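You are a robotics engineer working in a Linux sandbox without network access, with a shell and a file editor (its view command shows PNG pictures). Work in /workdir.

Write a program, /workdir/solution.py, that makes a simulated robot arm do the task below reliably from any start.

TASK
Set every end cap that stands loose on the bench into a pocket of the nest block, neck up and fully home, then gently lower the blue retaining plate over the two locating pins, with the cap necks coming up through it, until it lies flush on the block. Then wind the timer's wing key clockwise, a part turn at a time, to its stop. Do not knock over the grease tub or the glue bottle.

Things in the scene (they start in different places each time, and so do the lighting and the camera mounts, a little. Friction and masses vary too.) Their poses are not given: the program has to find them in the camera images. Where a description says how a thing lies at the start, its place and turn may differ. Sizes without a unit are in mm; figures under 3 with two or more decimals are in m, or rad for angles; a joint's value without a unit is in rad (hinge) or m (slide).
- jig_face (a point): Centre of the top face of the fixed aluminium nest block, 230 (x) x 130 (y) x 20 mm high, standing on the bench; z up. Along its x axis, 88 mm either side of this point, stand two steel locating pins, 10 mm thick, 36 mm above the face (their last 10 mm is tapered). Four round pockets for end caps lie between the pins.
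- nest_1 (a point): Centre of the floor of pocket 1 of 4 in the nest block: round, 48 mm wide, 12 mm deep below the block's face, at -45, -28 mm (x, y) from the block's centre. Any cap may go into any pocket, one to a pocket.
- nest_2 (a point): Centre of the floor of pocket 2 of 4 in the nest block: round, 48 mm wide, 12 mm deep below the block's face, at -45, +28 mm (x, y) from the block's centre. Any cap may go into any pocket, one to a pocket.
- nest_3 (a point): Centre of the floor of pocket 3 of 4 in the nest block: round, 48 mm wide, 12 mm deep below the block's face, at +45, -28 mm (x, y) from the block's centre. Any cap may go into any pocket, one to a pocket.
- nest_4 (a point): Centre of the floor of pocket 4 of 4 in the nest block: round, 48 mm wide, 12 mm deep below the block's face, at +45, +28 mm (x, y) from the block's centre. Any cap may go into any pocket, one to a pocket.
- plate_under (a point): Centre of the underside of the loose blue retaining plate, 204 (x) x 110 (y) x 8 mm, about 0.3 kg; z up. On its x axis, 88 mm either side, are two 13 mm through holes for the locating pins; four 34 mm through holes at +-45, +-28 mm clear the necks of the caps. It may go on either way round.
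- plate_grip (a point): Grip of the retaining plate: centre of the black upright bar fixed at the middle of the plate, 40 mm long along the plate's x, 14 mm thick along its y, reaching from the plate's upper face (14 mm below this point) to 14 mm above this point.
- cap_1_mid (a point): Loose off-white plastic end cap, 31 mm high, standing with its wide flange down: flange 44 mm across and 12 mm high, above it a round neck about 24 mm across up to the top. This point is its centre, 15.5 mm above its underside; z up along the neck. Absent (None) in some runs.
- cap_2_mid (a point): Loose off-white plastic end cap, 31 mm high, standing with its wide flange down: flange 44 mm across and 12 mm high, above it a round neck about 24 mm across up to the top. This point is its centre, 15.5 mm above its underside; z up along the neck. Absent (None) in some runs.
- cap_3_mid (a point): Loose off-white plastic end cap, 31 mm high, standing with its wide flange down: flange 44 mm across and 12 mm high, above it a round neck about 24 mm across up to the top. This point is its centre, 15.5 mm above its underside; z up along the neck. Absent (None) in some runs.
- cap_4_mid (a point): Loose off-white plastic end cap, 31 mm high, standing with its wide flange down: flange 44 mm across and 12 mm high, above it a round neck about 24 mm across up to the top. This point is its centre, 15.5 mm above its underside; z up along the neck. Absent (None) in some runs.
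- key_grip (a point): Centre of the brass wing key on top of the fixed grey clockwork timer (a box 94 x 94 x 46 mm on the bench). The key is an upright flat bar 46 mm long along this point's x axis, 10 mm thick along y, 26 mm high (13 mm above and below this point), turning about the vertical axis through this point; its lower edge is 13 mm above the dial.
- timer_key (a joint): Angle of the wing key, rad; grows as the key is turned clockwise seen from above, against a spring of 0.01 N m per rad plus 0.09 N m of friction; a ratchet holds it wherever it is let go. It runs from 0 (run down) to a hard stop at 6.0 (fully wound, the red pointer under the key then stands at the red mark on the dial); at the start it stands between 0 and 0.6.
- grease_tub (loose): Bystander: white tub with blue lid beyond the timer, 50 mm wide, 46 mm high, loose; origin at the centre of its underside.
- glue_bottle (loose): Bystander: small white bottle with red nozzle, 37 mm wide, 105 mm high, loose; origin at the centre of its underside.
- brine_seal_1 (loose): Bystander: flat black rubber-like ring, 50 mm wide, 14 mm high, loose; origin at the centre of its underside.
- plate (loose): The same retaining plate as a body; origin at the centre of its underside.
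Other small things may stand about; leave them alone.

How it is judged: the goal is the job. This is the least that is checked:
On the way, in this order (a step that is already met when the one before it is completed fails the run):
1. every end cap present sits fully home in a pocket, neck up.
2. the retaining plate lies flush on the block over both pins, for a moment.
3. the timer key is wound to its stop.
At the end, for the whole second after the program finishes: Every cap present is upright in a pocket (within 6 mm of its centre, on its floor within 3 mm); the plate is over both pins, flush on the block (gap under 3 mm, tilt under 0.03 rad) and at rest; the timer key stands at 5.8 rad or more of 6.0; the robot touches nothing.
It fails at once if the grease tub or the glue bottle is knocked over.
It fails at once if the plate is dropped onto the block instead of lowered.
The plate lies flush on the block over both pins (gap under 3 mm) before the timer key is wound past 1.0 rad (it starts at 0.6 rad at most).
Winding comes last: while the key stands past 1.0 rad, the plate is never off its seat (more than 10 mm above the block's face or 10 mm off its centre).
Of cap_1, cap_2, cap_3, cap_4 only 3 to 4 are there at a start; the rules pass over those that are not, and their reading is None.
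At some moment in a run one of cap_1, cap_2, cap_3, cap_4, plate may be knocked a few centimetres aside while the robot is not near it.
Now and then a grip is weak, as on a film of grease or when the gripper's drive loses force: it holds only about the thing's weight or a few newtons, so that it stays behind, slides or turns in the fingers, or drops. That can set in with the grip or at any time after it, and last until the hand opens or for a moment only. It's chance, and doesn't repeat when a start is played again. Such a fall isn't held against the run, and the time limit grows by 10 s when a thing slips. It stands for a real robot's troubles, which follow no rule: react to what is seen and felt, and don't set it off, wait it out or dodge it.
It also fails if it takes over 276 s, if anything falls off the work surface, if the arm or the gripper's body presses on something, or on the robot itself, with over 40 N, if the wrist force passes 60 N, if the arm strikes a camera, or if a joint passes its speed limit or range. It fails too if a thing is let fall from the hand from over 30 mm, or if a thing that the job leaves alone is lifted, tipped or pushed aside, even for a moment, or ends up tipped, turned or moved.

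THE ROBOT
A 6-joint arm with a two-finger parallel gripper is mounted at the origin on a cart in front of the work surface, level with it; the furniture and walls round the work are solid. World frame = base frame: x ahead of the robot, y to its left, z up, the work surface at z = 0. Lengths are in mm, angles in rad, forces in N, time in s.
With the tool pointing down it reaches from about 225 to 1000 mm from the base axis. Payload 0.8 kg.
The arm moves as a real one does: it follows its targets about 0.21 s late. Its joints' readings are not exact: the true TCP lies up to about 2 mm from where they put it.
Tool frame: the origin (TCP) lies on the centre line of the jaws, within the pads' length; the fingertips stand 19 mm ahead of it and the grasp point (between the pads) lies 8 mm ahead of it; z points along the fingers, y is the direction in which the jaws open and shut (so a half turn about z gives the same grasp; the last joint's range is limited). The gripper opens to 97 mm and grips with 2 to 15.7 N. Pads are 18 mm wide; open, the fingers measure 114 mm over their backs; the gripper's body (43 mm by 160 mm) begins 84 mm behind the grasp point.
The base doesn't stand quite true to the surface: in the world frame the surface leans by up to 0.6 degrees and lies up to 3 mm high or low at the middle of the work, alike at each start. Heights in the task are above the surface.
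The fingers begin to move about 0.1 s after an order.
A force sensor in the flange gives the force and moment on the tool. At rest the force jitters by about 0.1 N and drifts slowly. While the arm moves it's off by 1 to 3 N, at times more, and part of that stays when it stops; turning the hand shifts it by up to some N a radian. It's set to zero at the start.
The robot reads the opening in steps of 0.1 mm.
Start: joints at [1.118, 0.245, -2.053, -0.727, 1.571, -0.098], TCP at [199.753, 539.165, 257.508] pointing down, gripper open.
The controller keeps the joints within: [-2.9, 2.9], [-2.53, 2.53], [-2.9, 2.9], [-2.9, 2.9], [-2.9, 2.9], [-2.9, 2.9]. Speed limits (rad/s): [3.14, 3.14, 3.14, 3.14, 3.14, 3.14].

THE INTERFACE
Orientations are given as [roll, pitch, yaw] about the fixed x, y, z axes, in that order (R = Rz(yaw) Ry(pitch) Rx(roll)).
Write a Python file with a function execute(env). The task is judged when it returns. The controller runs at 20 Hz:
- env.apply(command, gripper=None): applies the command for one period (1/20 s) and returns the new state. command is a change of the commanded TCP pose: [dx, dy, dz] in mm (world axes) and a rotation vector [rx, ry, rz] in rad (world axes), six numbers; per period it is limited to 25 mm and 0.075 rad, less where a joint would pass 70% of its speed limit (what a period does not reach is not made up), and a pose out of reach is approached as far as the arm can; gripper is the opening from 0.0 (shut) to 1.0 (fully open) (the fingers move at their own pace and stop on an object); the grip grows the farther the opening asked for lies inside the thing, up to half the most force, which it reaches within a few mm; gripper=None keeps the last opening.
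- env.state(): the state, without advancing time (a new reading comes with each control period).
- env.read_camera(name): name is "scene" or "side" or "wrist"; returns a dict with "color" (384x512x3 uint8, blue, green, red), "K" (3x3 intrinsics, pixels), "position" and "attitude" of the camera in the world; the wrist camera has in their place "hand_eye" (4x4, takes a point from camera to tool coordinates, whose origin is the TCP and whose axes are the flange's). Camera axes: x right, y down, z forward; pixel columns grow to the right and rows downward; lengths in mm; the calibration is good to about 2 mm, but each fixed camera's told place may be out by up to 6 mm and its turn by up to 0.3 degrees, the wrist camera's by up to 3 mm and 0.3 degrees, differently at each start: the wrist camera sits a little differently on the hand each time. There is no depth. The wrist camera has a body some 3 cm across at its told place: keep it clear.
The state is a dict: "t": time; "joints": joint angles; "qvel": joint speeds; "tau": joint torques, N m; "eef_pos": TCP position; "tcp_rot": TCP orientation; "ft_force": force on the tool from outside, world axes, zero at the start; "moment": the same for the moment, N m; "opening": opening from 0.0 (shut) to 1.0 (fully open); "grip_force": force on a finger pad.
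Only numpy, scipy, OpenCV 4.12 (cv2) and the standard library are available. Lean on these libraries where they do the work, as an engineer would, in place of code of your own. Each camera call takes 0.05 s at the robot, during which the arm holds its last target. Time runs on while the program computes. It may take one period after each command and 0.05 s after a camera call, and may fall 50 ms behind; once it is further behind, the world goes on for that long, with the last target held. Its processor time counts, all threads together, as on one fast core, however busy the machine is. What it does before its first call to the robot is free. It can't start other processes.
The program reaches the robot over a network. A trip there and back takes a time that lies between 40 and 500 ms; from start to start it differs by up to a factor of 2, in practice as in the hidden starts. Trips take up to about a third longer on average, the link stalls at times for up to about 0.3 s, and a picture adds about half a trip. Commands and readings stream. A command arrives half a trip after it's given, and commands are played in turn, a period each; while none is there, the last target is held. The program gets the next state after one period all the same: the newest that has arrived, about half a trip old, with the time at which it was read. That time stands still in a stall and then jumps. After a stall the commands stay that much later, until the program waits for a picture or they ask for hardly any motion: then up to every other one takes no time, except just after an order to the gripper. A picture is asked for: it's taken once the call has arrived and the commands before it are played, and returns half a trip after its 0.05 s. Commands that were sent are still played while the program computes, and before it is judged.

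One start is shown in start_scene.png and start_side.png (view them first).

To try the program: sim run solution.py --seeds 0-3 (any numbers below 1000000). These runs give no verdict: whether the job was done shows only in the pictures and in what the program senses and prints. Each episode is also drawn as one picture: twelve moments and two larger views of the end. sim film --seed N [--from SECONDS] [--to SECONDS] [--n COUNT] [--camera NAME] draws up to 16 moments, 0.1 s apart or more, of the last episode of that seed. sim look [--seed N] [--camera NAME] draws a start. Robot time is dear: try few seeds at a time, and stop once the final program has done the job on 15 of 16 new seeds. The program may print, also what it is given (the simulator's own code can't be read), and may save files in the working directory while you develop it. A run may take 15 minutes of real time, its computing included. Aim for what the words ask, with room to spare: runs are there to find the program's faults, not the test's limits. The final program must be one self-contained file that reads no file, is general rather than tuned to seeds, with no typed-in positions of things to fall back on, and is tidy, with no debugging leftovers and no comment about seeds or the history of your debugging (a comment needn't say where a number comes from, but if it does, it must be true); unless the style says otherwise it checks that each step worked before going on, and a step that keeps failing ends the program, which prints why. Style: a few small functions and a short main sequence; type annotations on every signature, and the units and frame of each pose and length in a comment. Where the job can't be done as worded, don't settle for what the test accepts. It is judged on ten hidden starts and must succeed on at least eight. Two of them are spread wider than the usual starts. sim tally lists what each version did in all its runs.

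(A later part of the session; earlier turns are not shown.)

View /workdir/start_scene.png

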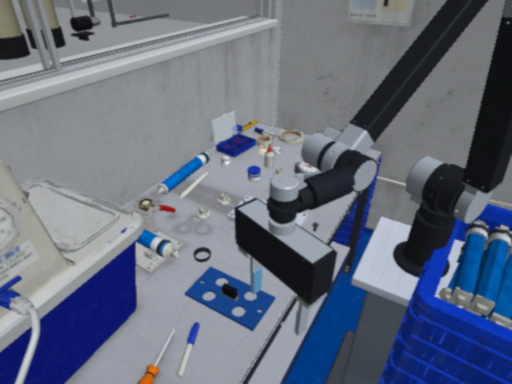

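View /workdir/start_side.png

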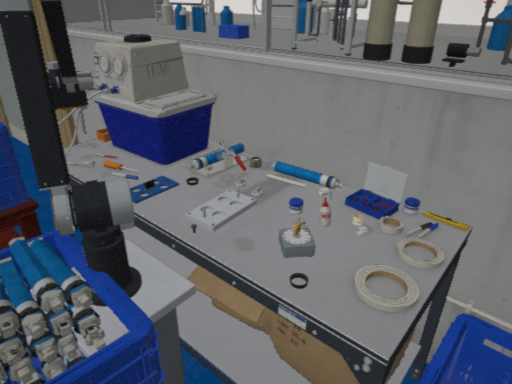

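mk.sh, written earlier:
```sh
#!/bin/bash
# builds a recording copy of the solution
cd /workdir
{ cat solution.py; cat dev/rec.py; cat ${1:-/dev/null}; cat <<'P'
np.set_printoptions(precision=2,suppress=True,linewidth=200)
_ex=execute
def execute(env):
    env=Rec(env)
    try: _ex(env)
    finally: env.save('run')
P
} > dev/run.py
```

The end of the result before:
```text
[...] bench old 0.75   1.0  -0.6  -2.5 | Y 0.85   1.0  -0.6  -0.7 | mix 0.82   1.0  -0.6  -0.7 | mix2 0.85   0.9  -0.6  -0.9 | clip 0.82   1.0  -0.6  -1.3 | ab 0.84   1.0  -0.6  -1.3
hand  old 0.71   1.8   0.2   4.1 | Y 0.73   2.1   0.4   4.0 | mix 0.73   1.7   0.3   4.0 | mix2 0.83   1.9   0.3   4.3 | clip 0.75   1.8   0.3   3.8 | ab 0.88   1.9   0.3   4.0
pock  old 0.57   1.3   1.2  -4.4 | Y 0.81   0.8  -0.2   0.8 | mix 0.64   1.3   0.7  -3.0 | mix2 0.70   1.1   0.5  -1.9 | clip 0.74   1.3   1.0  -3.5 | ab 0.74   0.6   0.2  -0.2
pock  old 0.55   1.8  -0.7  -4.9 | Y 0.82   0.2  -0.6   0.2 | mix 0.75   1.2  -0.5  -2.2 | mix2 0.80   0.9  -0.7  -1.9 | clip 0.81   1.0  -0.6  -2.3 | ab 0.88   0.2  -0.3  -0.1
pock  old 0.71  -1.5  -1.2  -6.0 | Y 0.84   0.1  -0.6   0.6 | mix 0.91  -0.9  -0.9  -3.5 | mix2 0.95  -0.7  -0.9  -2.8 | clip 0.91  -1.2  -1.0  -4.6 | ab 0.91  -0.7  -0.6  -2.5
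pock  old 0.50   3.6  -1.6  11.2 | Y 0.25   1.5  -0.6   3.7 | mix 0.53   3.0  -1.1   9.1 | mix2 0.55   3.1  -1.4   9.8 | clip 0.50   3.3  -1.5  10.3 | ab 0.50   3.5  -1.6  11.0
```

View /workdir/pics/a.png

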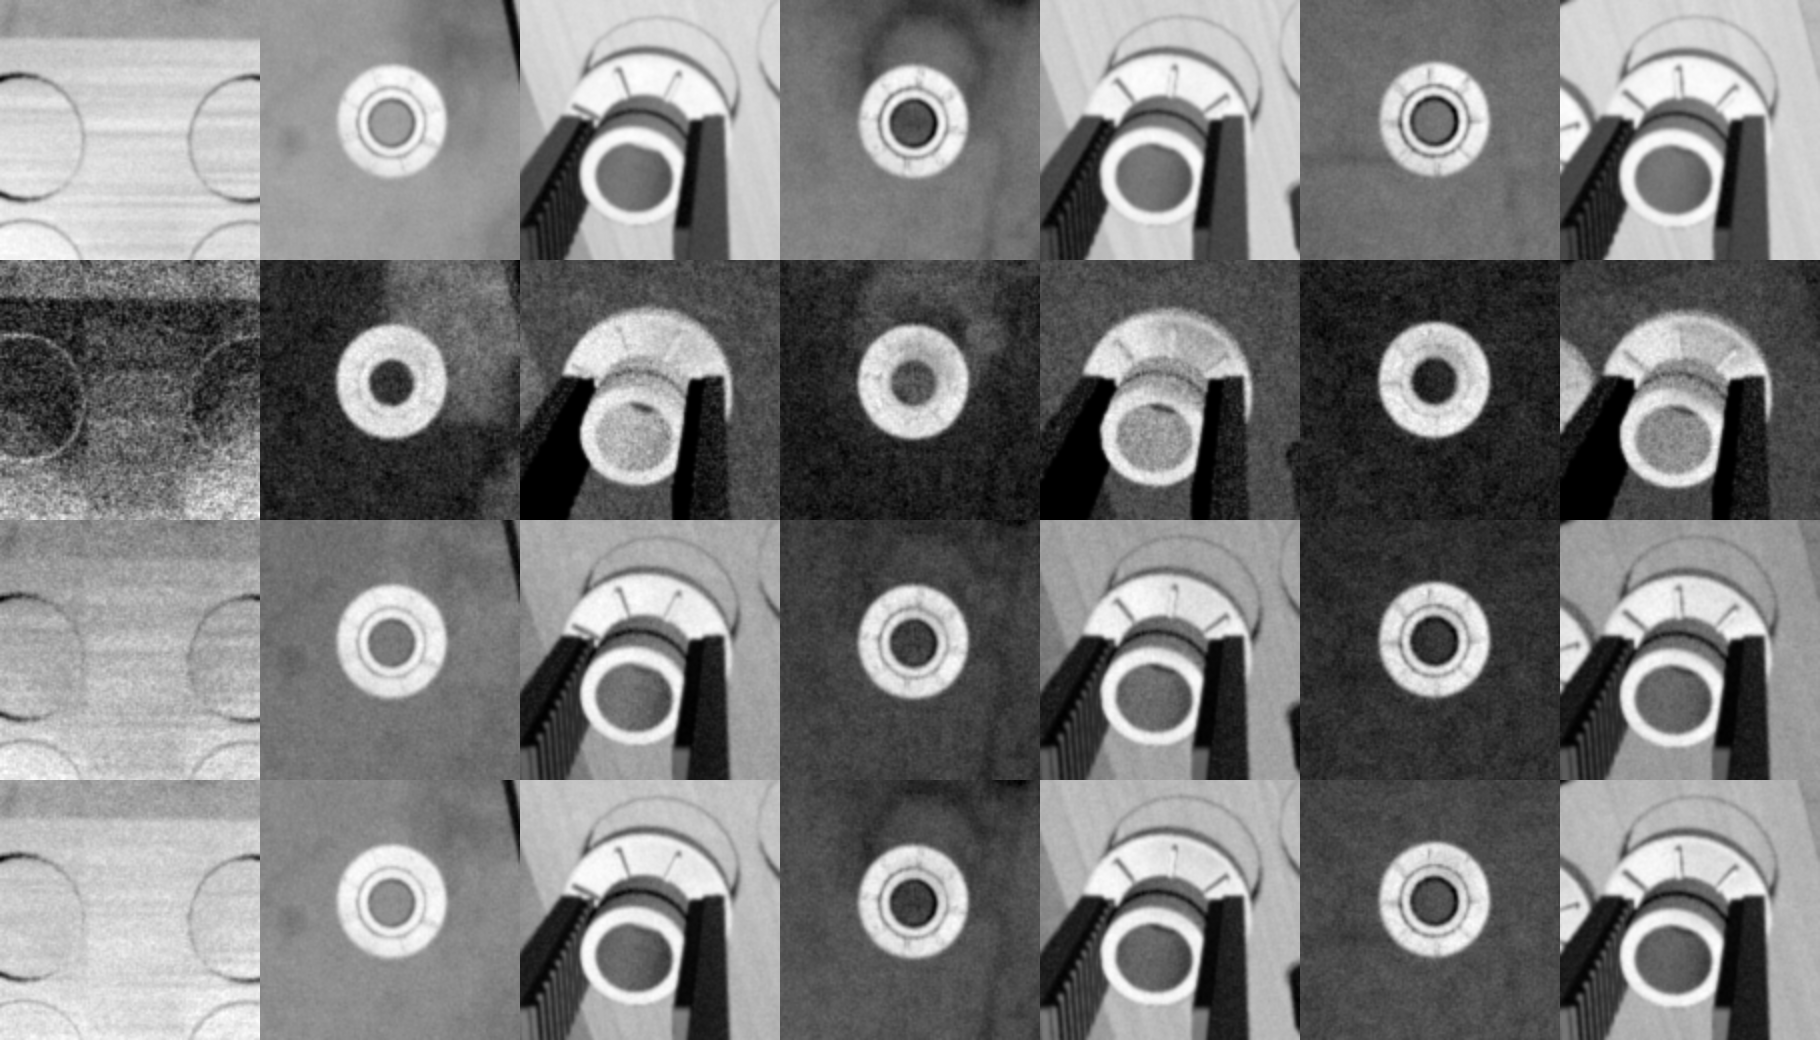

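```bash
cd /workdir; cat > dev/t9.py <<'E'
import sys; sys.path[:0]=['dev','.']
from t6 import *
def ch(v):
    b,g,r=cv2.split(v.image); ratio=np.median(((r+g)/2/(b+1e-3))[:230][abs(np.log((r+g+1)/(2*b+1)))[:230]<.2])
    return v.image.mean(2)+8*np.clip((r+g)/2-ratio*b,-3,20)
for n in (3,4):
    vs,block,shots,log=load(n)
    for v,(c,s) in zip(vs,shots):
        if 22<v.gap<26:
            g=shifted(v.tool,[0,0,33.5,np.pi,0,0]); out=[]
            for r,z,o in((21.9,9,1),(12.1,31,1),(8.5,31,-1)):
                sc,p=fit_edges(v,ch(v),circle(r,(0,0,0),60,o),shifted(g,[0,0,z,0,0,0]),(5,5,20,0,0,0))
                q=(np.linalg.inv(g)@p)[:3,3]; e=(np.linalg.inv(g)@v.camera())[:3,3]; k=(e[2]-z)/(e[2]-q[2])
                out.append(f'{sc:.2f} r={r*k:.2f} at {(e+(q-e)*k)[:2]}')
            print(' | '.join(out))
E
python3 dev/t9.py
```

```text
DBG calib 19 0.16 [ 2.63 -0.38 -0.39  0.    0.    0.   -2.55 -1.04 -0.64  0.   -0.   -0.01  0.    0.01] [542.77 -18.32  19.36]
0.67 r=23.96 at [-1.38  0.05] | 1.00 r=12.22 at [0.5  0.09] | 0.98 r=8.70 at [0.23 0.14]
0.61 r=23.95 at [-1.42  0.3 ] | 0.97 r=12.20 at [0.37 0.21] | 1.00 r=8.65 at [0.07 0.11]
0.41 r=23.95 at [-1.85  0.66] | 0.97 r=12.24 at [-0.08  0.35] | 1.00 r=8.69 at [-0.37  0.31]
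DBG calib 19 0.269 [-1.79 -1.19 -0.5   0.    0.01  0.    0.17 -0.58 -0.69  0.01 -0.   -0.    0.    0.  ] [470.52 -19.81  19.31]
0.65 r=23.45 at [-1.3   0.59] | 0.97 r=12.00 at [0.51 0.37] | 0.88 r=8.61 at [0.09 0.34]
0.57 r=23.18 at [-0.56  0.47] | 1.00 r=11.94 at [1.06 0.31] | 0.87 r=8.54 at [0.72 0.34]
0.70 r=23.71 at [-0.87  0.61] | 0.90 r=12.11 at [0.83 0.49] | 0.98 r=8.67 at [0.54 0.69]
```

```bash
cd /workdir; cat > dev/t9.py <<'E'
import sys; sys.path[:0]=['dev','.']
from t6 import *
def ch(v):
    b,g,r=cv2.split(v.image); ratio=np.median(((r+g)/2/(b+1e-3))[:230][abs(np.log((r+g+1)/(2*b+1)))[:230]<.2])
    return v.image.mean(2)+8*np.clip((r+g)/2-ratio*b,-3,20)
ims=[]
for n in (3,4):
    vs,block,shots,log=load(n)
    for v,(c,s) in zip(vs,shots):
        if 22<v.gap<26:
            g=shifted(v.tool,[0,0,35,np.pi,0,0]); out=[]
            for zf in (9,10,11):
              E=np.vstack([circle(22,(0,0,zf),40),circle(12.15,(0,0,31),24),circle(8.65,(0,0,31),24,-1)])
              sc,p=fit_edges(v,ch(v),E,g,(2,1,3,0,.05,0)); q=np.linalg.inv(g)@p
              out.append(f'{sc:.2f} {q[:3,3]} {q[0,2]:.3f}')
            print(' | '.join(out))
            im=cv2.resize(v.image[180:320,150:290]*1.3,None,fx=4,fy=4,interpolation=cv2.INTER_CUBIC)
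            for x,y in v.project(transform(shifted(g,[0,0,1.5,0,0,0]),E[:,:3]*[1,1,1]-[0,0,2]*(E[:,2:3]<20))): cv2.circle(im,(int((x-150+.5)*4),int((y-180+.5)*4)),2,(0,0,255),-1)
            ims.append(im)
cv2.imwrite('pics/a.png',np.vstack([np.hstack(ims[:3]),np.hstack(ims[3:])]).clip(0,255).astype(np.uint8))
E
python3 dev/t9.py
```

View /workdir/pics/a.png

```text
DBG calib 19 0.16 [ 2.63 -0.38 -0.39  0.    0.    0.   -2.55 -1.04 -0.64  0.   -0.   -0.01  0.    0.01] [542.77 -18.32  19.36]
0.82 [ 1.45 -0.21  3.06] -0.008 | 0.82 [ 1.94 -0.35  3.66] -0.014 | 0.78 [ 2.62 -0.47  4.33] -0.024
0.88 [ 1.38 -0.12  2.81] -0.017 | 0.84 [ 2.03 -0.27  3.37] -0.029 | 0.82 [ 2.74 -0.39  4.24] -0.037
0.84 [0.87 0.01 2.93] -0.012 | 0.80 [ 1.39 -0.13  3.55] -0.018 | 0.74 [ 2.14 -0.24  4.26] -0.031
DBG calib 19 0.269 [-1.79 -1.19 -0.5   0.    0.01  0.    0.17 -0.58 -0.69  0.01 -0.   -0.    0.    0.  ] [470.52 -19.81  19.31]
0.73 [0.55 0.31 1.69] -0.006 | 0.78 [0.99 0.26 1.8 ] -0.018 | 0.75 [1.66 0.21 2.12] -0.034
0.84 [0.28 0.54 0.05] -0.005 | 0.82 [0.91 0.44 0.6 ] -0.015 | 0.80 [1.58 0.36 1.25] -0.027
0.79 [1.48 0.42 3.02] -0.001 | 0.73 [1.97 0.33 3.32] -0.011 | 0.79 [2.67 0.31 3.89] -0.025
```

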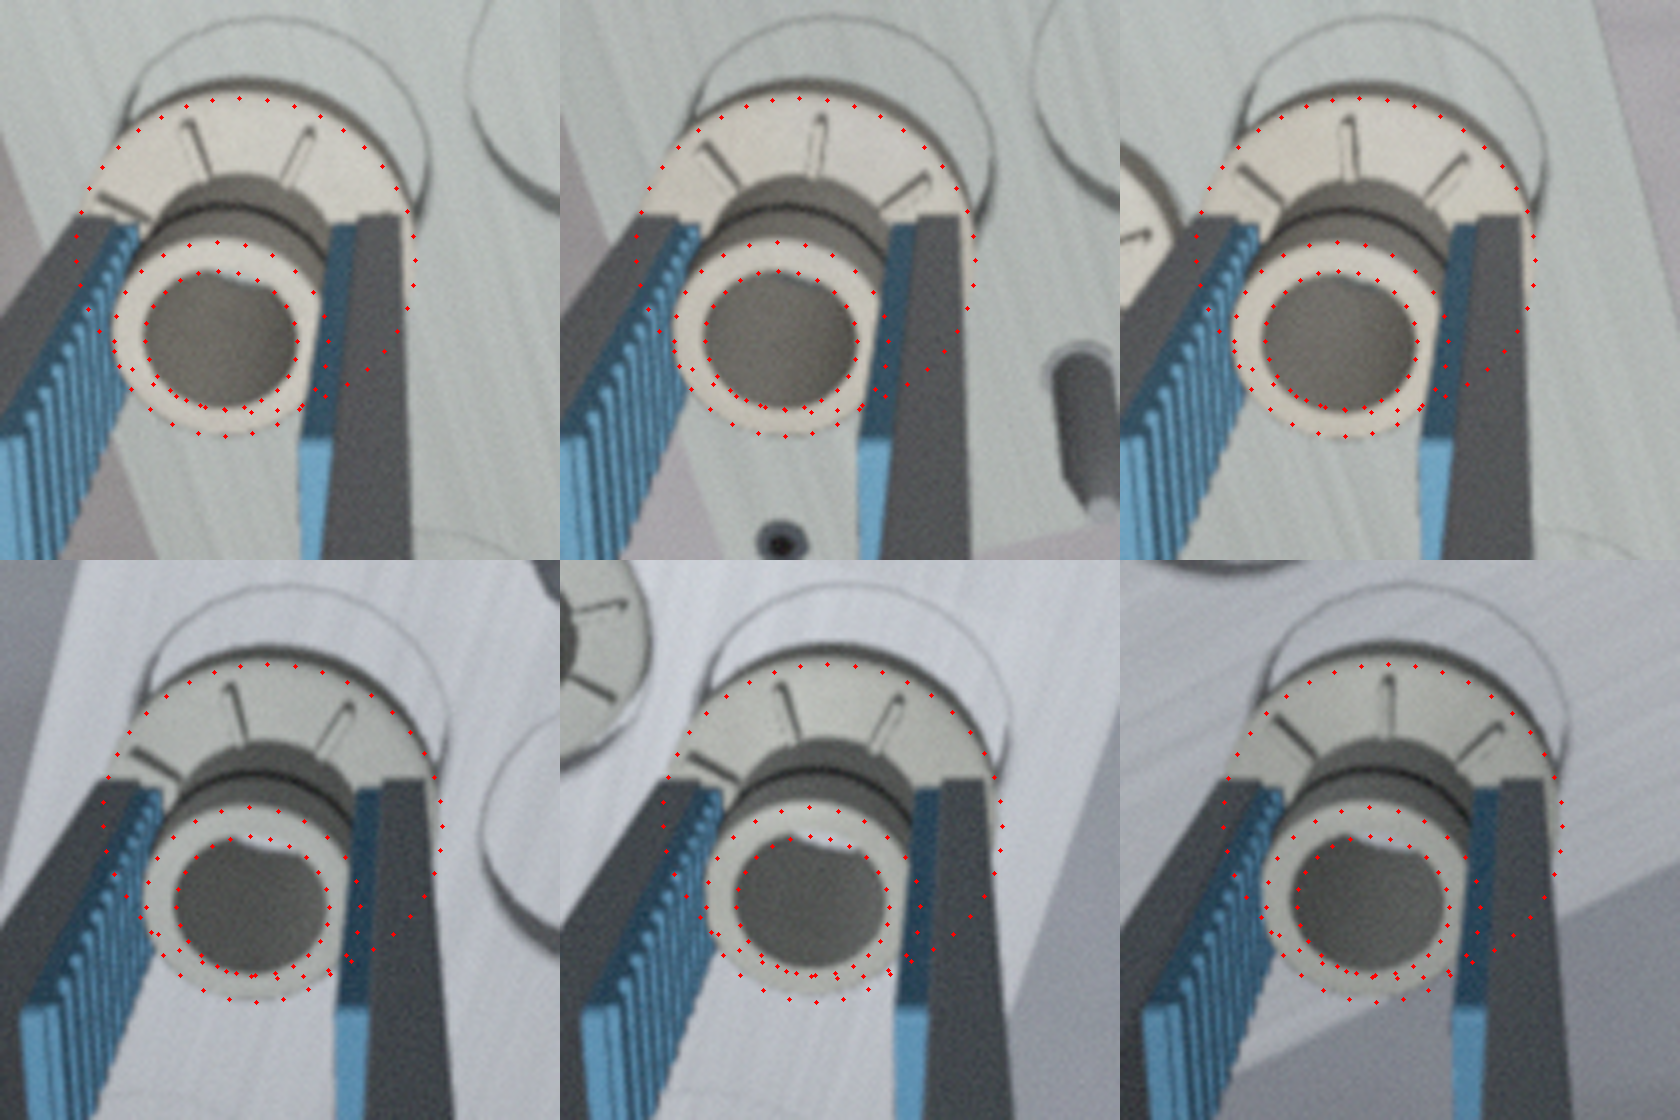

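```bash
cd /workdir; python3 - <<'E'
import re
s=open('solution.py').read()
def rep(a,b):
    global s
    assert s.count(a)==1,a
    s=s.replace(a,b)
def func(name,new,end):
    global s
    i=s.index('def '+name+'('); j=s.index(end,i+5)
    s=s[:i]+new+s[j:]
rep("circle(21.9, (0, 0, 9), 40), circle(12.1, (0, 0, 31), 16), circle(8.5, (0, 0, 31), 24, -1)","circle(22, (0, 0, 8), 40), circle(12.15, (0, 0, 31), 24), circle(8.65, (0, 0, 31), 24, -1)")
rep("""    lean: Array  # rad, world rotation vector from the tool's read attitude to its true one
""","""    lean: Array  # rad, turn from the tool's read attitude to its true one, about the radial and tangential axes
""")
rep("""        tool[:3, :3] = Rotation.from_rotvec(self.lean).as_matrix() @ tool[:3, :3]
""","""        x, y = tool[:2, 3] / np.hypot(*tool[:2, 3])
        tool[:3, :3] = cv2.Rodrigues(np.array([[x, -y], [y, x], [0, 0]]) @ self.lean)[0] @ tool[:3, :3]
""")
rep("self.lean = np.zeros(3)","self.lean = np.zeros(2)")
rep("lean=np.r_[lean, 0]","lean=lean")
func('lower','''def lower(self, z: float) -> float:
        """Creep down to world height z, stopping if something resists or the grip is lost; returns the mm left."""
        force, gap = self.state["ft_force"][2], self.gap()
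        for _ in range(int((self.hand[2] - z) / CREEP) + 12):
            self.step(np.r_[self.hand[:2], max(self.hand[2] - CREEP, z), self.hand[3:]])
            if self.state["ft_force"][2] - force > 6.0 or self.gap() < gap - 4:
                self.step(np.r_[self.hand[:2], self.state["eef_pos"][2], self.hand[3:]])
                break
        return self.state["eef_pos"][2] - z

    def look(self, wait: float = 0.9) -> View:
        """Come to rest, touching nothing, and take a wrist picture."""
        self.hold(wait)
        for _ in range(4):
            shot, self.state = self.env.read_camera("wrist"), self.env.state()
            if np.abs(self.state["qvel"]).max() < 0.0025 / wait ** 2:
                break
        self.hand = self.measured(self.hand[3])
        tool = upright(self.state["eef_pos"])
        tool[:3, :3] = Rotation.from_euler("xyz", self.state["tcp_rot"]).as_matrix()
        return View(shot["color"].astype(np.float32), shot["K"], tool, self.gap(), self.hand_eye, self.lean)

    ''','def look_at')
rep("TRIES = 5\n","CREEP = 0.45  # mm a period, when feeling for contact\nTRIES = 5\n")
rep("views.append(arm.look())","views.append(arm.look(0.5))")
func('fit_cap','''def creaminess(view: View) -> Array:
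    """How much yellower than the bench each pixel is, in grey levels."""
    blue, green, red = cv2.split(view.image + 1)
    ratio = ((red + green) / (2 * blue))[:230]
    return (red + green) / 2 - blue * np.median(ratio[np.abs(ratio - 1) < 0.2])


def fit_cap(view: View, guess: Array, freedom: Sequence[float]) -> tuple[float, Array]:
    return fit_edges(view, view.grey + 8 * np.clip(view.cream, -3, 20), CAP_EDGES, guess, freedom)


''','def fit_plate')
i=s.index('def creaminess'); j=s.index('def fit_cap'); s=s[:i]+s[j:]
rep('''    def camera(self) -> Array:
''','''    @cached_property
    def grey(self) -> Array:
        return self.image.mean(axis=2)

    @cached_property
    def cream(self) -> Array:
        """How much yellower than the bench each pixel is, in grey levels."""
        blue, green, red = cv2.split(self.image + 1)
        ratio = ((red + green) / (2 * blue))[:230]
        return (red + green) / 2 - blue * np.median(ratio[np.abs(ratio - 1) < 0.2])

    @cached_property
    def camera(self) -> Array:
        """Pose of the camera."""
''')
s=s.replace('.camera()','.camera').replace("view.image.mean(axis=2)","view.grey").replace("view.image[:230].mean()","view.grey[:230].mean()")
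rep("    def clear(self)","    @cached_property\n    def clear(self)")
s=s.replace('.clear()','.clear')
rep("from itertools","from functools import cached_property\nfrom itertools")
func('find_caps','''def find_caps(view: View, bench: float) -> list[tuple[float, Array]]:
    """Caps with their necks up: cream disks that have a cap's edges. `bench` is its world height."""
    tint = cv2.GaussianBlur(view.cream / (view.grey + 5), (0, 0), 1)
    values, seen, grid = view.overview(np.clip(tint, 0, 0.1), bench + 14)
    guesses = [upright(grid @ [*cell, 1] - [0, 0, 14]) for cell in peaks(spots(values, seen, 10, (13, 17)), 0.02, 17)]
    fits = [fit_cap(view, guess, (8, 8, 4, 0.05, 0.05, 0)) for guess in guesses]
    return [fit for fit in fits if fit[0] > 0.58]


''','def find_plate')
func('bolt_pixel','''def bolt_pixels(view: View, yaw: float) -> Array:
    """Pixels of the four bolts of the block, whose heading is about `yaw`; NaN for one not plainly seen."""
    score, block = find_block(view)
    pixels = np.full((4, 2), np.nan)
    for index, bolt in enumerate(transform(upright(block[:3, 3], nearest_turn(heading(block), yaw)), BOLTS)):
        for _ in range(3):
            values, seen, grid = view.plan(view.grey, bolt, 7.0, 0.25)
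            dark = np.clip(0.8 - values / np.percentile(values, 75), 1e-9, 0.3)
            bolt = grid @ [*ndimage.center_of_mass(dark), 1]
        if score > 0.6 and seen.all() and 30 < (dark > 0.1).sum() * 0.25 ** 2 < 100:
            pixels[index] = view.project(bolt)
    return pixels


def calibrate(arm: Arm, rough: Array) -> Array:
    """Correct the camera's mounting and the tool's lean from several views of the block; returns its pose."""
    yaw = nearest_turn(heading(rough), 0.0)
    views = [arm.look_at(rough[:3, 3], yaw + turn * np.pi / 2, height, 35)
             for turn, height in ((1, 360), (1, 260), (0, 340), (-1, 360), (-1, 260))]
    sighted = np.array([bolt_pixels(view, yaw) for view in views])
    spread = np.r_[1.5, 1.5, 1.5, [0.0025] * 3, 20, 20, 2, 0.008, 0.008, 0.1, 0.004, 0.004]  # as split in `model`

    def model(change: Array) -> tuple[Array, Array, Array]:
        mount, place, lean = np.split(change * spread, [6, 12])
        return shifted(views[0].hand_eye, mount), lean, shifted(upright(rough[:3, 3], yaw), place)

    def misses(change: Array) -> Array:
        hand_eye, lean, block = model(change)
        pixels = [replace(view, hand_eye=hand_eye, lean=lean).project(transform(block, BOLTS)) for view in views]
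        return (pixels - sighted)[np.isfinite(sighted)]

    change = least_squares(lambda u: np.r_[misses(u) / 0.2, u], np.zeros(len(spread))).x
    if len(misses(change)) < 24 or misses(change).std() > 0.6:
        raise Failure("the views of the block do not agree")
    arm.hand_eye, arm.lean, block = model(change)
    print("DBG calib", len(misses(change)) // 2, misses(change).std().round(3), (change * spread)[:3], (change * spread)[[3,4,5,12,13]]*1000, block[:3, 3])
    return block


''','# ------')
func('grip','''def grip(arm: Arm, part: Part, pose: Array, yaw: float) -> bool:
    """Come down on a thing, following its slope if it does not lie level, and close on it."""
    slope = np.arcsin(pose[:2, 2] @ [np.cos(yaw), np.sin(yaw)])
    arm.step(arm.hand, part.width + 18)
    arm.travel([*transform(pose, np.array([0, 0, part.tip_height + FINGERTIP])), yaw, slope * (abs(slope) > 0.06)])
    arm.hold(0.25)
    arm.jaws(0.0)
    print("DBG grip", part.name, arm.state["t"], round(arm.gap(), 1), round(arm.state["grip_force"], 1))
    return holding(arm, part)


''','def release')
rep("(4, 1, 3, 0, 0.05, 0)","(1, 1, 3, 0, 0.05, 0)")
rep("if left < 4.5:","if left < 7 or not holding(arm, part):")
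rep("FINGERTIP + 20\n","FINGERTIP + 25\n")
func('loose_caps','''def loose_caps(views: Sequence[View], bench: float, known: Sequence[Array]) -> list[Array]:
    """Poses of the caps in some views, each once and highest last, leaving out the `known` ones."""
    caps = list(known)
    for _, pose in sorted((fit for view in views for fit in find_caps(view, bench)), key=lambda fit: -fit[0]):
        if all(offset_from(pose, cap)[0] > 30 for cap in caps):
            caps.append(pose)
    return sorted(caps[len(known):], key=lambda cap: cap[2, 3])


def is_home(view: View, seat: Array) -> bool:
    score, pose = fit_cap(view, seat, (3, 3, 2, 0.03, 0.03, 0))
    aside, height, tilt = offset_from(pose, seat)
    print("DBG pocket", round(score, 2), np.round([aside, height, tilt], 2))
    return score > 0.6 and aside < 4 and height < 5 and tilt < 0.12


''','def roomy_yaw')
func('move_cap','''def move_cap(arm: Arm, cap: Array, others: Sequence[Array], seat: Array, block: Array, tall: Array) -> bool:
    """Look closely at a cap seen earlier, which may have moved since, and set it into a pocket."""
    bench = block[2, 3] - BLOCK_HEIGHT
    for _ in range(3):
        view = arm.look_at([*cap[:2, 3], bench], 0.0, 285)
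        moves = [(offset_from(pose, cap)[0], pose) for pose in loose_caps([view], bench, others)]
        if not moves:
            return False
        moved, cap = min(moves, key=lambda move: move[0])
        print("DBG cap", round(moved, 1), cap[:3, 3], cap[:2, 2])
        if moved < 20:
            break
    on_bench = cap[2, 3] < bench + 6
    low = np.vstack([transform(block, rectangle(230, 130, 0, 0)[:, :3] if on_bench else PINS)[:, :2],
                     points_of(view, "blue", bench + 46), *(circle(16, other[:3, 3], 12)[:, :2] for other in others)])
    yaw = roomy_yaw(cap, low, tall)
    passes_tall = cdist(np.linspace(cap[:2, 3], seat[:2, 3], 30), tall).min() < 75
    return transfer(arm, CAP, cap, (yaw, yaw), seat, bench + (120 if passes_tall else 68))


def load_caps(arm: Arm, views: list[View], block: Array, dial: Array) -> None:
    bench = block[2, 3] - BLOCK_HEIGHT
    tall = np.vstack([circle(40, dial[:3, 3], 12)[:, :2], *(points_of(view, "red", bench + 85) for view in views)])
    seats = [shifted(block, [*pocket, 0, 0, 0]) for pocket in POCKETS]
    caps, filled = loose_caps(views, bench, []), set()
    print("DBG caps", [c[:3, 3] for c in caps])
    for _ in range(TRIES):
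        while caps and len(filled) < 4:
            cap = caps.pop()
            pocket = min(set(range(4)) - filled, key=lambda index: offset_from(cap, seats[index])[0])
            if not move_cap(arm, cap, caps + [seats[index] for index in filled], seats[pocket], block, tall):
                break
            filled.add(pocket)
        view = arm.look_at(block[:3, 3], heading(block), 300, 10)
        filled = {index for index in range(4) if is_home(view, seats[index])}
        caps = loose_caps([view, *survey(arm)], bench, [seats[index] for index in filled]) if len(filled) < 4 else []
        if not caps and len(filled) >= 3:
            print(f"{len(filled)} caps are home")
            return
    raise Failure(f"only {len(filled)} caps are home")


''','def fit_retainer')
rep("KEY_STOP = 6.0","PINS = np.array([(88.0, 0, 0), (-88, 0, 0)])  # mm, block frame\nKEY_STOP = 6.0")
rep("circle(6.5, (x, 0, 8), 10, -1, 8) for x in (-88, 88)","circle(6.5, (x, y, 8), 10, -1, 8) for x, y, _ in PINS")
rep(" or arm.hand[0]:",":")
rep("""dial[2, 3] + 17 + FINGERTIP, yaw, 0], min(arm.hand[2], SAFE_Z))
""","""dial[2, 3] + 18 + FINGERTIP, yaw, 0])
        arm.hold(0.25)
""")
rep("arm.travel(hand, min(hand[2], SAFE_Z))","arm.travel(hand)")
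rep("arm.look_at(dial[:3, 3], yaw, 240)","arm.look_at(dial[:3, 3], yaw, 245)")
open('solution.py','w').write(s)
r=open('dev/rec.py').read()
r=r.replace("        s.pending=s.env.read_camera(n); return s.pending","        c=s.env.read_camera(n); s.shots.append((c,s.env.state())); return c")
open('dev/rec.py','w').write(r)
E
sed -i 's/np.zeros(3))/np.zeros(2))/; s/loose_caps(vs,b)/loose_caps(vs,0,[])/' dev/t5.py; python3 dev/t5.py; dev/mk.sh; sim run dev/run.py --seeds 2-5
```

```text
seed 2: ran (141.46 s, 3.12 s of it while the program computed)
  peaks (forces smoothed over 0.04 s; joint_speed as a share of its limit): {'wrist_N': 21.04, 'joint_speed': 0.45}
  printed:
    DBG calib 18 0.206 [-0.39 -1.8  -1.04  0.    0.    0.    0.27  1.86 -1.49  0.01 -0.   -0.    0.    0.  ] [474.99 -22.59  18.51]
    DBG caps [array([685.99, 102.69,  -4.81]), array([635.4 , 160.82,  -6.65]), array([ 625.6 , -199.61,   -9.93]), array([ 711.63, -102.86,   -8.59])]
    DBG cap [ 710.3  -103.54   -5.25] [ 711.63 -102.86   -8.59]
    DBG grip cap 28.65 24.1756628003314 7.8722568879123145
    DBG hand cap 32.1417 0.86 24.2 7.8 [0.73 0.57 3.97] [-0.01  0.  ]
    DBG lower 35.4417 1.46 [-3.94 -1.09  9.76] 24.1756628003314
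    DBG cap [ 627.08 -199.45   -5.69] [ 625.6  -199.61   -9.93]
    DBG grip cap 41.65 24.42881110190555 7.850542813440712
    DBG hand cap 45.2333 0.88 24.4 7.9 [0.34 0.67 3.92] [ 0. -0.]
    DBG lower 48.3833 1.79 [-3.71 -1.11  9.13] 24.42881110190555
    DBG cap [635.4  160.23  -3.09] [635.4  160.82  -6.65]
    DBG grip cap 54.7 24.04908864954432 7.856065645451822
    DBG hand cap 58.425 0.81 24.0 7.9 [0.9 0.4 3.9] [-0.01 -0.  ]
    DBG lower 61.475 2.82 [-4.02 -1.59 11.21] 24.04908864954432
    DBG cap [685.76 103.22  -2.44] [685.99 102.69  -4.81]
    DBG grip cap 67.8333 23.92251449875725 7.915071336881283
    DBG hand cap 71.8667 0.78 23.9 7.9 [0.58 0.39 3.8 ] [-0. -0.]
    DBG lower 74.875 3.31 [-3.92 -0.06 10.88] 23.92251449875725
    DBG pocket 0.79 [ 1.7  -2.48  0.04]
    DBG pocket 0.8 [0.71 7.27 0.08]
    DBG pocket 0.91 [ 1.12 -3.21  0.01]
    DBG pocket 0.92 [ 1.25 -3.31  0.02]
    3 caps are home
    DBG plate 0.97 [472.15 237.23  -1.87] [-0.   -0.01] [259.71 -21.93   0.  ]
    DBG grip plate 94.3667 14.049730737365369 7.823997214436531
    DBG hand plate 98.5167 0.84 14.0 7.8 [-0.72  0.58 -0.11] [-0.   -0.01]
    DBG lower 104.5333 0.75 [-3.81  0.05  5.2 ] 14.049730737365369
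    DBG plate 0.86 [475.   -22.82  16.97] [-0. -0.] [ 0.24 -1.54  0.01]
    the plate lies flush
    DBG key [ 407.56 -290.36   42.32] [ 0.03 -0.3 ] 376 16
    DBG angle 109.925 0.25173848991527104
    DBG key [ 407.48 -289.37   42.41] [-0.01 -0.11] 377 17
    DBG angle 120.55 2.4238139134687646
    DBG key [ 407.25 -289.01   42.26] [-0.03 -0.18] 376 18
    DBG angle 130.5667 4.615073911463504
    DBG key [ 407.44 -289.2    42.54] [ 0.08 -0.09] 381 14
    DBG angle 139.8167 6.000933651598777
    the timer is wound
    saved /workdir/dev/rec/008_run_863.pkl
seed 3: ran (129.33 s, 2.45 s of it while the program computed)
  peaks (forces smoothed over 0.04 s; joint_speed as a share of its limit): {'wrist_N': 21.56, 'joint_speed': 0.59}
  printed:
    DBG calib 17 0.196 [-0.65 -0.15  0.02 -0.    0.    0.    0.42 -0.45 -0.04  0.   -0.    0.    0.    0.  ] [475.87  62.41  19.96]
    DBG caps [array([586.9 , -77.36,  -8.11]), array([683.99,  31.81,  -3.51]), array([628.14, 197.67,  -2.69]), array([660.89, -40.89,  -3.32])]
    DBG cap [660.78 -41.18  -2.21] [660.89 -40.89  -3.32]
    DBG grip cap 28.4833 24.04908864954432 7.876492273488225
    DBG hand cap 31.725 0.79 24.0 7.8 [1.25 0.42 3.32] [-0. -0.]
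    DBG lower 34.825 2.72 [-2.19 -1.37 10.55] 24.04908864954432
    DBG cap [628.53 197.51   0.26] [628.14 197.67  -2.69]
    DBG grip cap 41.1 24.302236951118473 7.851148169820021
    DBG hand cap 44.3 0.72 24.3 7.8 [0.91 0.35 1.69] [ 0.01 -0.  ]
    DBG lower 47.3583 3.05 [-2.09 -2.2   8.76] 24.302236951118473
    DBG cap [684.84  32.92  -0.25] [683.99  31.81  -3.51]
    DBG grip cap 53.4333 24.302236951118473 7.91439789488253
    DBG hand cap 57.2083 0.7 24.3 7.8 [0.83 0.13 2.26] [0.01 0.  ]
    DBG lower 60.2583 3.14 [-3.58 -1.32 12.64] 24.302236951118473
    DBG cap [586.62 -76.04  -3.18] [586.9  -77.36  -8.11]
    DBG grip cap 66.4333 24.42881110190555 7.870606698652409
    DBG hand cap 70.075 0.72 24.4 7.9 [0.85 0.17 4.11] [0.01 0.  ]
    DBG lower 73.0667 3.24 [-2.14 -2.79  9.88] 24.42881110190555
    DBG pocket 0.66 [ 0.91 -1.59  0.02]
    DBG pocket 0.81 [ 2.19 -4.64  0.03]
    DBG pocket 0.89 [ 2.42 -5.77  0.02]
    DBG pocket 0.84 [ 1.98 -5.71  0.02]
    4 caps are home
    DBG plate 0.97 [397.36 415.44  -1.47] [-0.   -0.01] [361.61 -22.27   0.01]
    DBG grip plate 81.075 14.049730737365369 7.817562818527222
    DBG hand plate 85.7667 0.87 14.0 7.8 [1.55 0.59 1.4 ] [ 0.01 -0.01]
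    DBG lower 91.7667 1.1 [-1.94 -2.13  7.05] 14.049730737365369
    DBG plate 0.84 [475.3   61.86  18.52] [ 0. -0.] [ 0.79 -1.43  0.01]
    the plate lies flush
    DBG key [ 403.44 -302.26   43.06] [ 0.31 -0.28] 373 16
    DBG angle 97.375 0.25634376284588134
    DBG key [ 403.41 -301.3    43.06] [-0.09 -0.18] 372 17
    DBG angle 107.925 2.4167331770991467
    DBG key [ 403.39 -301.38   43.07] [-0.06 -0.23] 376 14
    DBG angle 117.9583 4.606208025451206
    DBG key [ 403.41 -300.92   43.15] [ 0.1  -0.02] 384 15
    DBG angle 127.6583 5.996772183056896
    the timer is wound
    saved /workdir/dev/rec/006_run_186.pkl
seed 4: ran (130.22 s, 2.41 s of it while the program computed)
  peaks (forces smoothed over 0.04 s; joint_speed as a share of its limit): {'wrist_N': 16.74, 'joint_speed': 0.47}
  printed:
    DBG calib 18 0.261 [-0.31  1.28 -1.12  0.    0.    0.   -3.36  1.25 -2.65  0.   -0.   -0.    0.    0.  ] [505.26 -77.64  17.35]
    DBG caps [array([686.58,   5.76,  -0.51]), array([655.13,  84.33,   0.68]), array([690.64, -79.96,  -2.8 ]), array([ 681.96, -166.02,   -0.51])]
    DBG cap [ 681.97 -165.47   -0.63] [ 681.96 -166.02   -0.51]
    DBG grip cap 28.7167 24.1756628003314 7.905966160819844
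    DBG hand cap 31.825 0.71 24.2 7.8 [0.9  0.33 0.11] [0.01 0.  ]
    DBG lower 34.825 3.77 [-0.47  6.84  9.59] 24.1756628003314
    DBG cap [690.81 -78.76  -0.38] [690.64 -79.96  -2.8 ]
    DBG grip cap 40.9 24.42881110190555 7.853401696920628
    DBG hand cap 43.9667 0.76 24.4 7.8 [0.3  0.12 0.97] [ 0.01 -0.  ]
    DBG lower 46.9167 4.08 [-1.54  5.74  9.45] 24.42881110190555
    DBG cap [655.22  84.85   1.04] [655.13  84.33   0.68]
    DBG grip cap 53.1833 23.795940347970173 7.883540357288439
    DBG hand cap 56.75 0.74 23.8 7.8 [ 0.84  0.39 -0.73] [0.01 0.  ]
    DBG lower 59.7417 3.68 [-0.98  5.14 11.68] 23.795940347970173
    DBG cap [687.05   6.     1.02] [686.58   5.76  -0.51]
    DBG grip cap 66.0167 23.54279204639602 7.899532610379083
    DBG hand cap 69.8 0.7 23.5 7.8 [ 0.62  0.52 -0.68] [0.01 0.  ]
    DBG lower 72.7917 3.63 [-1.81  4.77 12.11] 23.54279204639602
    DBG pocket 0.72 [ 0.77 -0.42  0.03]
    DBG pocket 0.64 [ 0.77 -0.87  0.02]
    DBG pocket 0.89 [ 0.83 -2.85  0.01]
    DBG pocket 0.89 [ 0.52 -1.94  0.01]
    4 caps are home
    DBG plate 0.99 [407.6  378.51  -2.7 ] [-0.   -0.01] [466.42 -21.7    0.  ]
    DBG grip plate 81.9583 14.049730737365369 7.825825586915016
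    DBG hand plate 87.1667 0.85 14.0 7.8 [0.86 0.49 0.09] [-0.01 -0.01]
    DBG lower 93.125 0.85 [-0.41  5.56  5.13] 14.049730737365369
    DBG plate 0.85 [505.04 -77.95  15.92] [0. 0.] [ 0.39 -1.42  0.01]
    the plate lies flush
    DBG key [ 344.48 -295.13   40.8 ] [-0.16 -0.03] 369 15
    DBG angle 98.4917 0.2656214665701997
    DBG key [ 344.84 -294.64   41.13] [-0.06 -0.17] 362 16
    DBG angle 108.55 2.4534481169787448
    DBG key [ 344.87 -294.4    41.26] [ 0.04 -0.18] 364 16
    DBG angle 118.7 4.631982367459862
    DBG key [ 344.76 -294.38   41.2 ] [ 0.14 -0.05] 369 15
    DBG angle 128.65 6.0031119389352
    the timer is wound
    saved /workdir/dev/rec/007_run_219.pkl
seed 5: ran (127.32 s, 2.83 s of it while the program computed)
  peaks (forces smoothed over 0.04 s; joint_speed as a share of its limit): {'wrist_N': 20.04, 'joint_speed': 0.48}
  printed:
    DBG calib 18 0.306 [-1.12  2.34 -0.57 -0.    0.    0.   -5.91  1.42 -1.78  0.   -0.   -0.    0.    0.  ] [494.71 -72.84  18.22]
    DBG caps [array([ 657.59, -109.46,   -2.72]), array([630.84,  27.68,   0.43]), array([647.56, 102.17,   2.54])]
    DBG cap [647.65 102.39   1.91] [647.56 102.17   2.54]
    DBG grip cap 28.5417 23.54279204639602 7.873747993726283
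    DBG hand cap 31.9083 0.78 23.5 7.8 [ 1.1   0.13 -0.4 ] [ 0.01 -0.  ]
    DBG lower 34.925 4.13 [ 1.75 -1.13  9.04] 23.54279204639602
    DBG cap [630.77  29.01   1.56] [630.84  27.68   0.43]
    DBG grip cap 41.225 23.92251449875725 7.85168765229173
    DBG hand cap 44.4583 0.78 23.9 7.8 [ 0.94  0.49 -0.86] [ 0.01 -0.  ]
    DBG lower 47.4167 3.69 [ 1.2  -0.1   9.41] 23.92251449875725
    DBG cap [ 657.4  -109.23    0.73] [ 657.59 -109.46   -2.72]
    DBG grip cap 53.3667 23.92251449875725 7.863897176800805
    DBG hand cap 56.9 0.78 23.9 7.8 [ 0.89  0.33 -0.57] [0. 0.]
    DBG lower 59.95 3.35 [ 0.63  0.18 12.05] 24.04908864954432
    DBG pocket 0.76 [0.52 1.8  0.02]
    DBG pocket 0.8 [0.87 0.07 0.03]
    DBG pocket 0.82 [ 0.62 -1.23  0.01]
    DBG pocket 0.34 [2.48 5.13 0.15]
    3 caps are home
    DBG plate 0.96 [478.01 309.24  -1.94] [-0.01  0.01] [382.36 -21.71   0.01]
    DBG grip plate 79.7167 14.049730737365369 7.847577631473541
    DBG hand plate 84.4583 0.86 14.0 7.8 [-0.28  0.7   0.11] [-0.01 -0.01]
    DBG lower 90.5417 0.74 [ 2.47 -1.03  4.13] 14.049730737365369
    DBG plate 0.84 [493.86 -72.71  16.61] [-0. -0.] [ 0.86 -1.61  0.  ]
    the plate lies flush
    DBG key [ 501.69 -283.66   43.04] [ 0.12 -0.26] 381 17
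    DBG angle 95.8417 0.2607213357780216
    DBG key [ 501.45 -282.82   43.13] [-0.08 -0.19] 376 18
    DBG angle 106.75 2.4441406741258263
    DBG key [ 501.48 -282.75   43.12] [-0.02 -0.09] 380 14
    DBG angle 116.675 4.636096359211091
    DBG key [ 501.41 -282.73   43.19] [ 0.21 -0.19] 381 16
    DBG angle 125.725 5.997363555645678
    the timer is wound
    saved /workdir/dev/rec/005_run_917.pkl
seed 2 drawn, picture: /workdir/pics/film_18_2.png
seed 3 drawn, picture: /workdir/pics/film_18_3.png
seed 4 drawn, picture: /workdir/pics/film_18_4.png
seed 5 drawn, picture: /workdir/pics/film_18_5.png
4 run
Traceback (most recent call last):
  File "<stdin>", line 211, in <module>
  File "<stdin>", line 5, in rep
AssertionError: arm.travel(hand, min(hand[2], SAFE_Z))
Traceback (most recent call last):
  File "/workdir/dev/t5.py", line 11, in <module>
    print([(round(float(s),2),p[:3,3].round().tolist()) for s,p in (find_dial(v,0) for v in vs) if s>0])
                                                                   ^^^^^^^^^^^^^^^^^^^^^^^^^^^^
  File "/workdir/dev/t5.py", line 11, in <genexpr>
    print([(round(float(s),2),p[:3,3].round().tolist()) for s,p in (find_dial(v,0) for v in vs) if s>0])
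                                                                    ~~~~~~~~~^^^^^
  File "/workdir/solution.py", line 358, in find_dial
    values, seen, grid = view.overview(colours(view)["brass"], bench + DIAL_HEIGHT + KEY_TOP - 10)
                         ~~~~~~~~~~~~~^^^^^^^^^^^^^^^^^^^^^^^^^^^^^^^^^^^^^^^^^^^^^^^^^^^^^^^^^^^^
  File "/workdir/solution.py", line 150, in overview
    return self.plan(channel, [*self.tool[:2, 3], z], 380, step)
           ~~~~~~~~~^^^^^^^^^^^^^^^^^^^^^^^^^^^^^^^^^^^^^^^^^^^^
  File "/workdir/solution.py", line 142, in plan
    warp = self.K @ np.linalg.inv(self.camera())[:3] @ np.vstack([grid[:, [1, 0, 2]], [0, 0, 1]])
                                  ~~~~~~~~~~~^^
  File "/workdir/solution.py", line 116, in camera
    tool[:3, :3] = Rotation.from_rotvec(self.lean).as_matrix() @ tool[:3, :3]
                   ~~~~~~~~~~~~~~~~~~~~^^^^^^^^^^^
  File "scipy/spatial/transform/_rotation.pyx", line 1280, in scipy.spatial.transform._rotation.Rotation.from_rotvec
ValueError: Expected `rot_vec` to have shape (3,) or (N, 3), got (2,)
```

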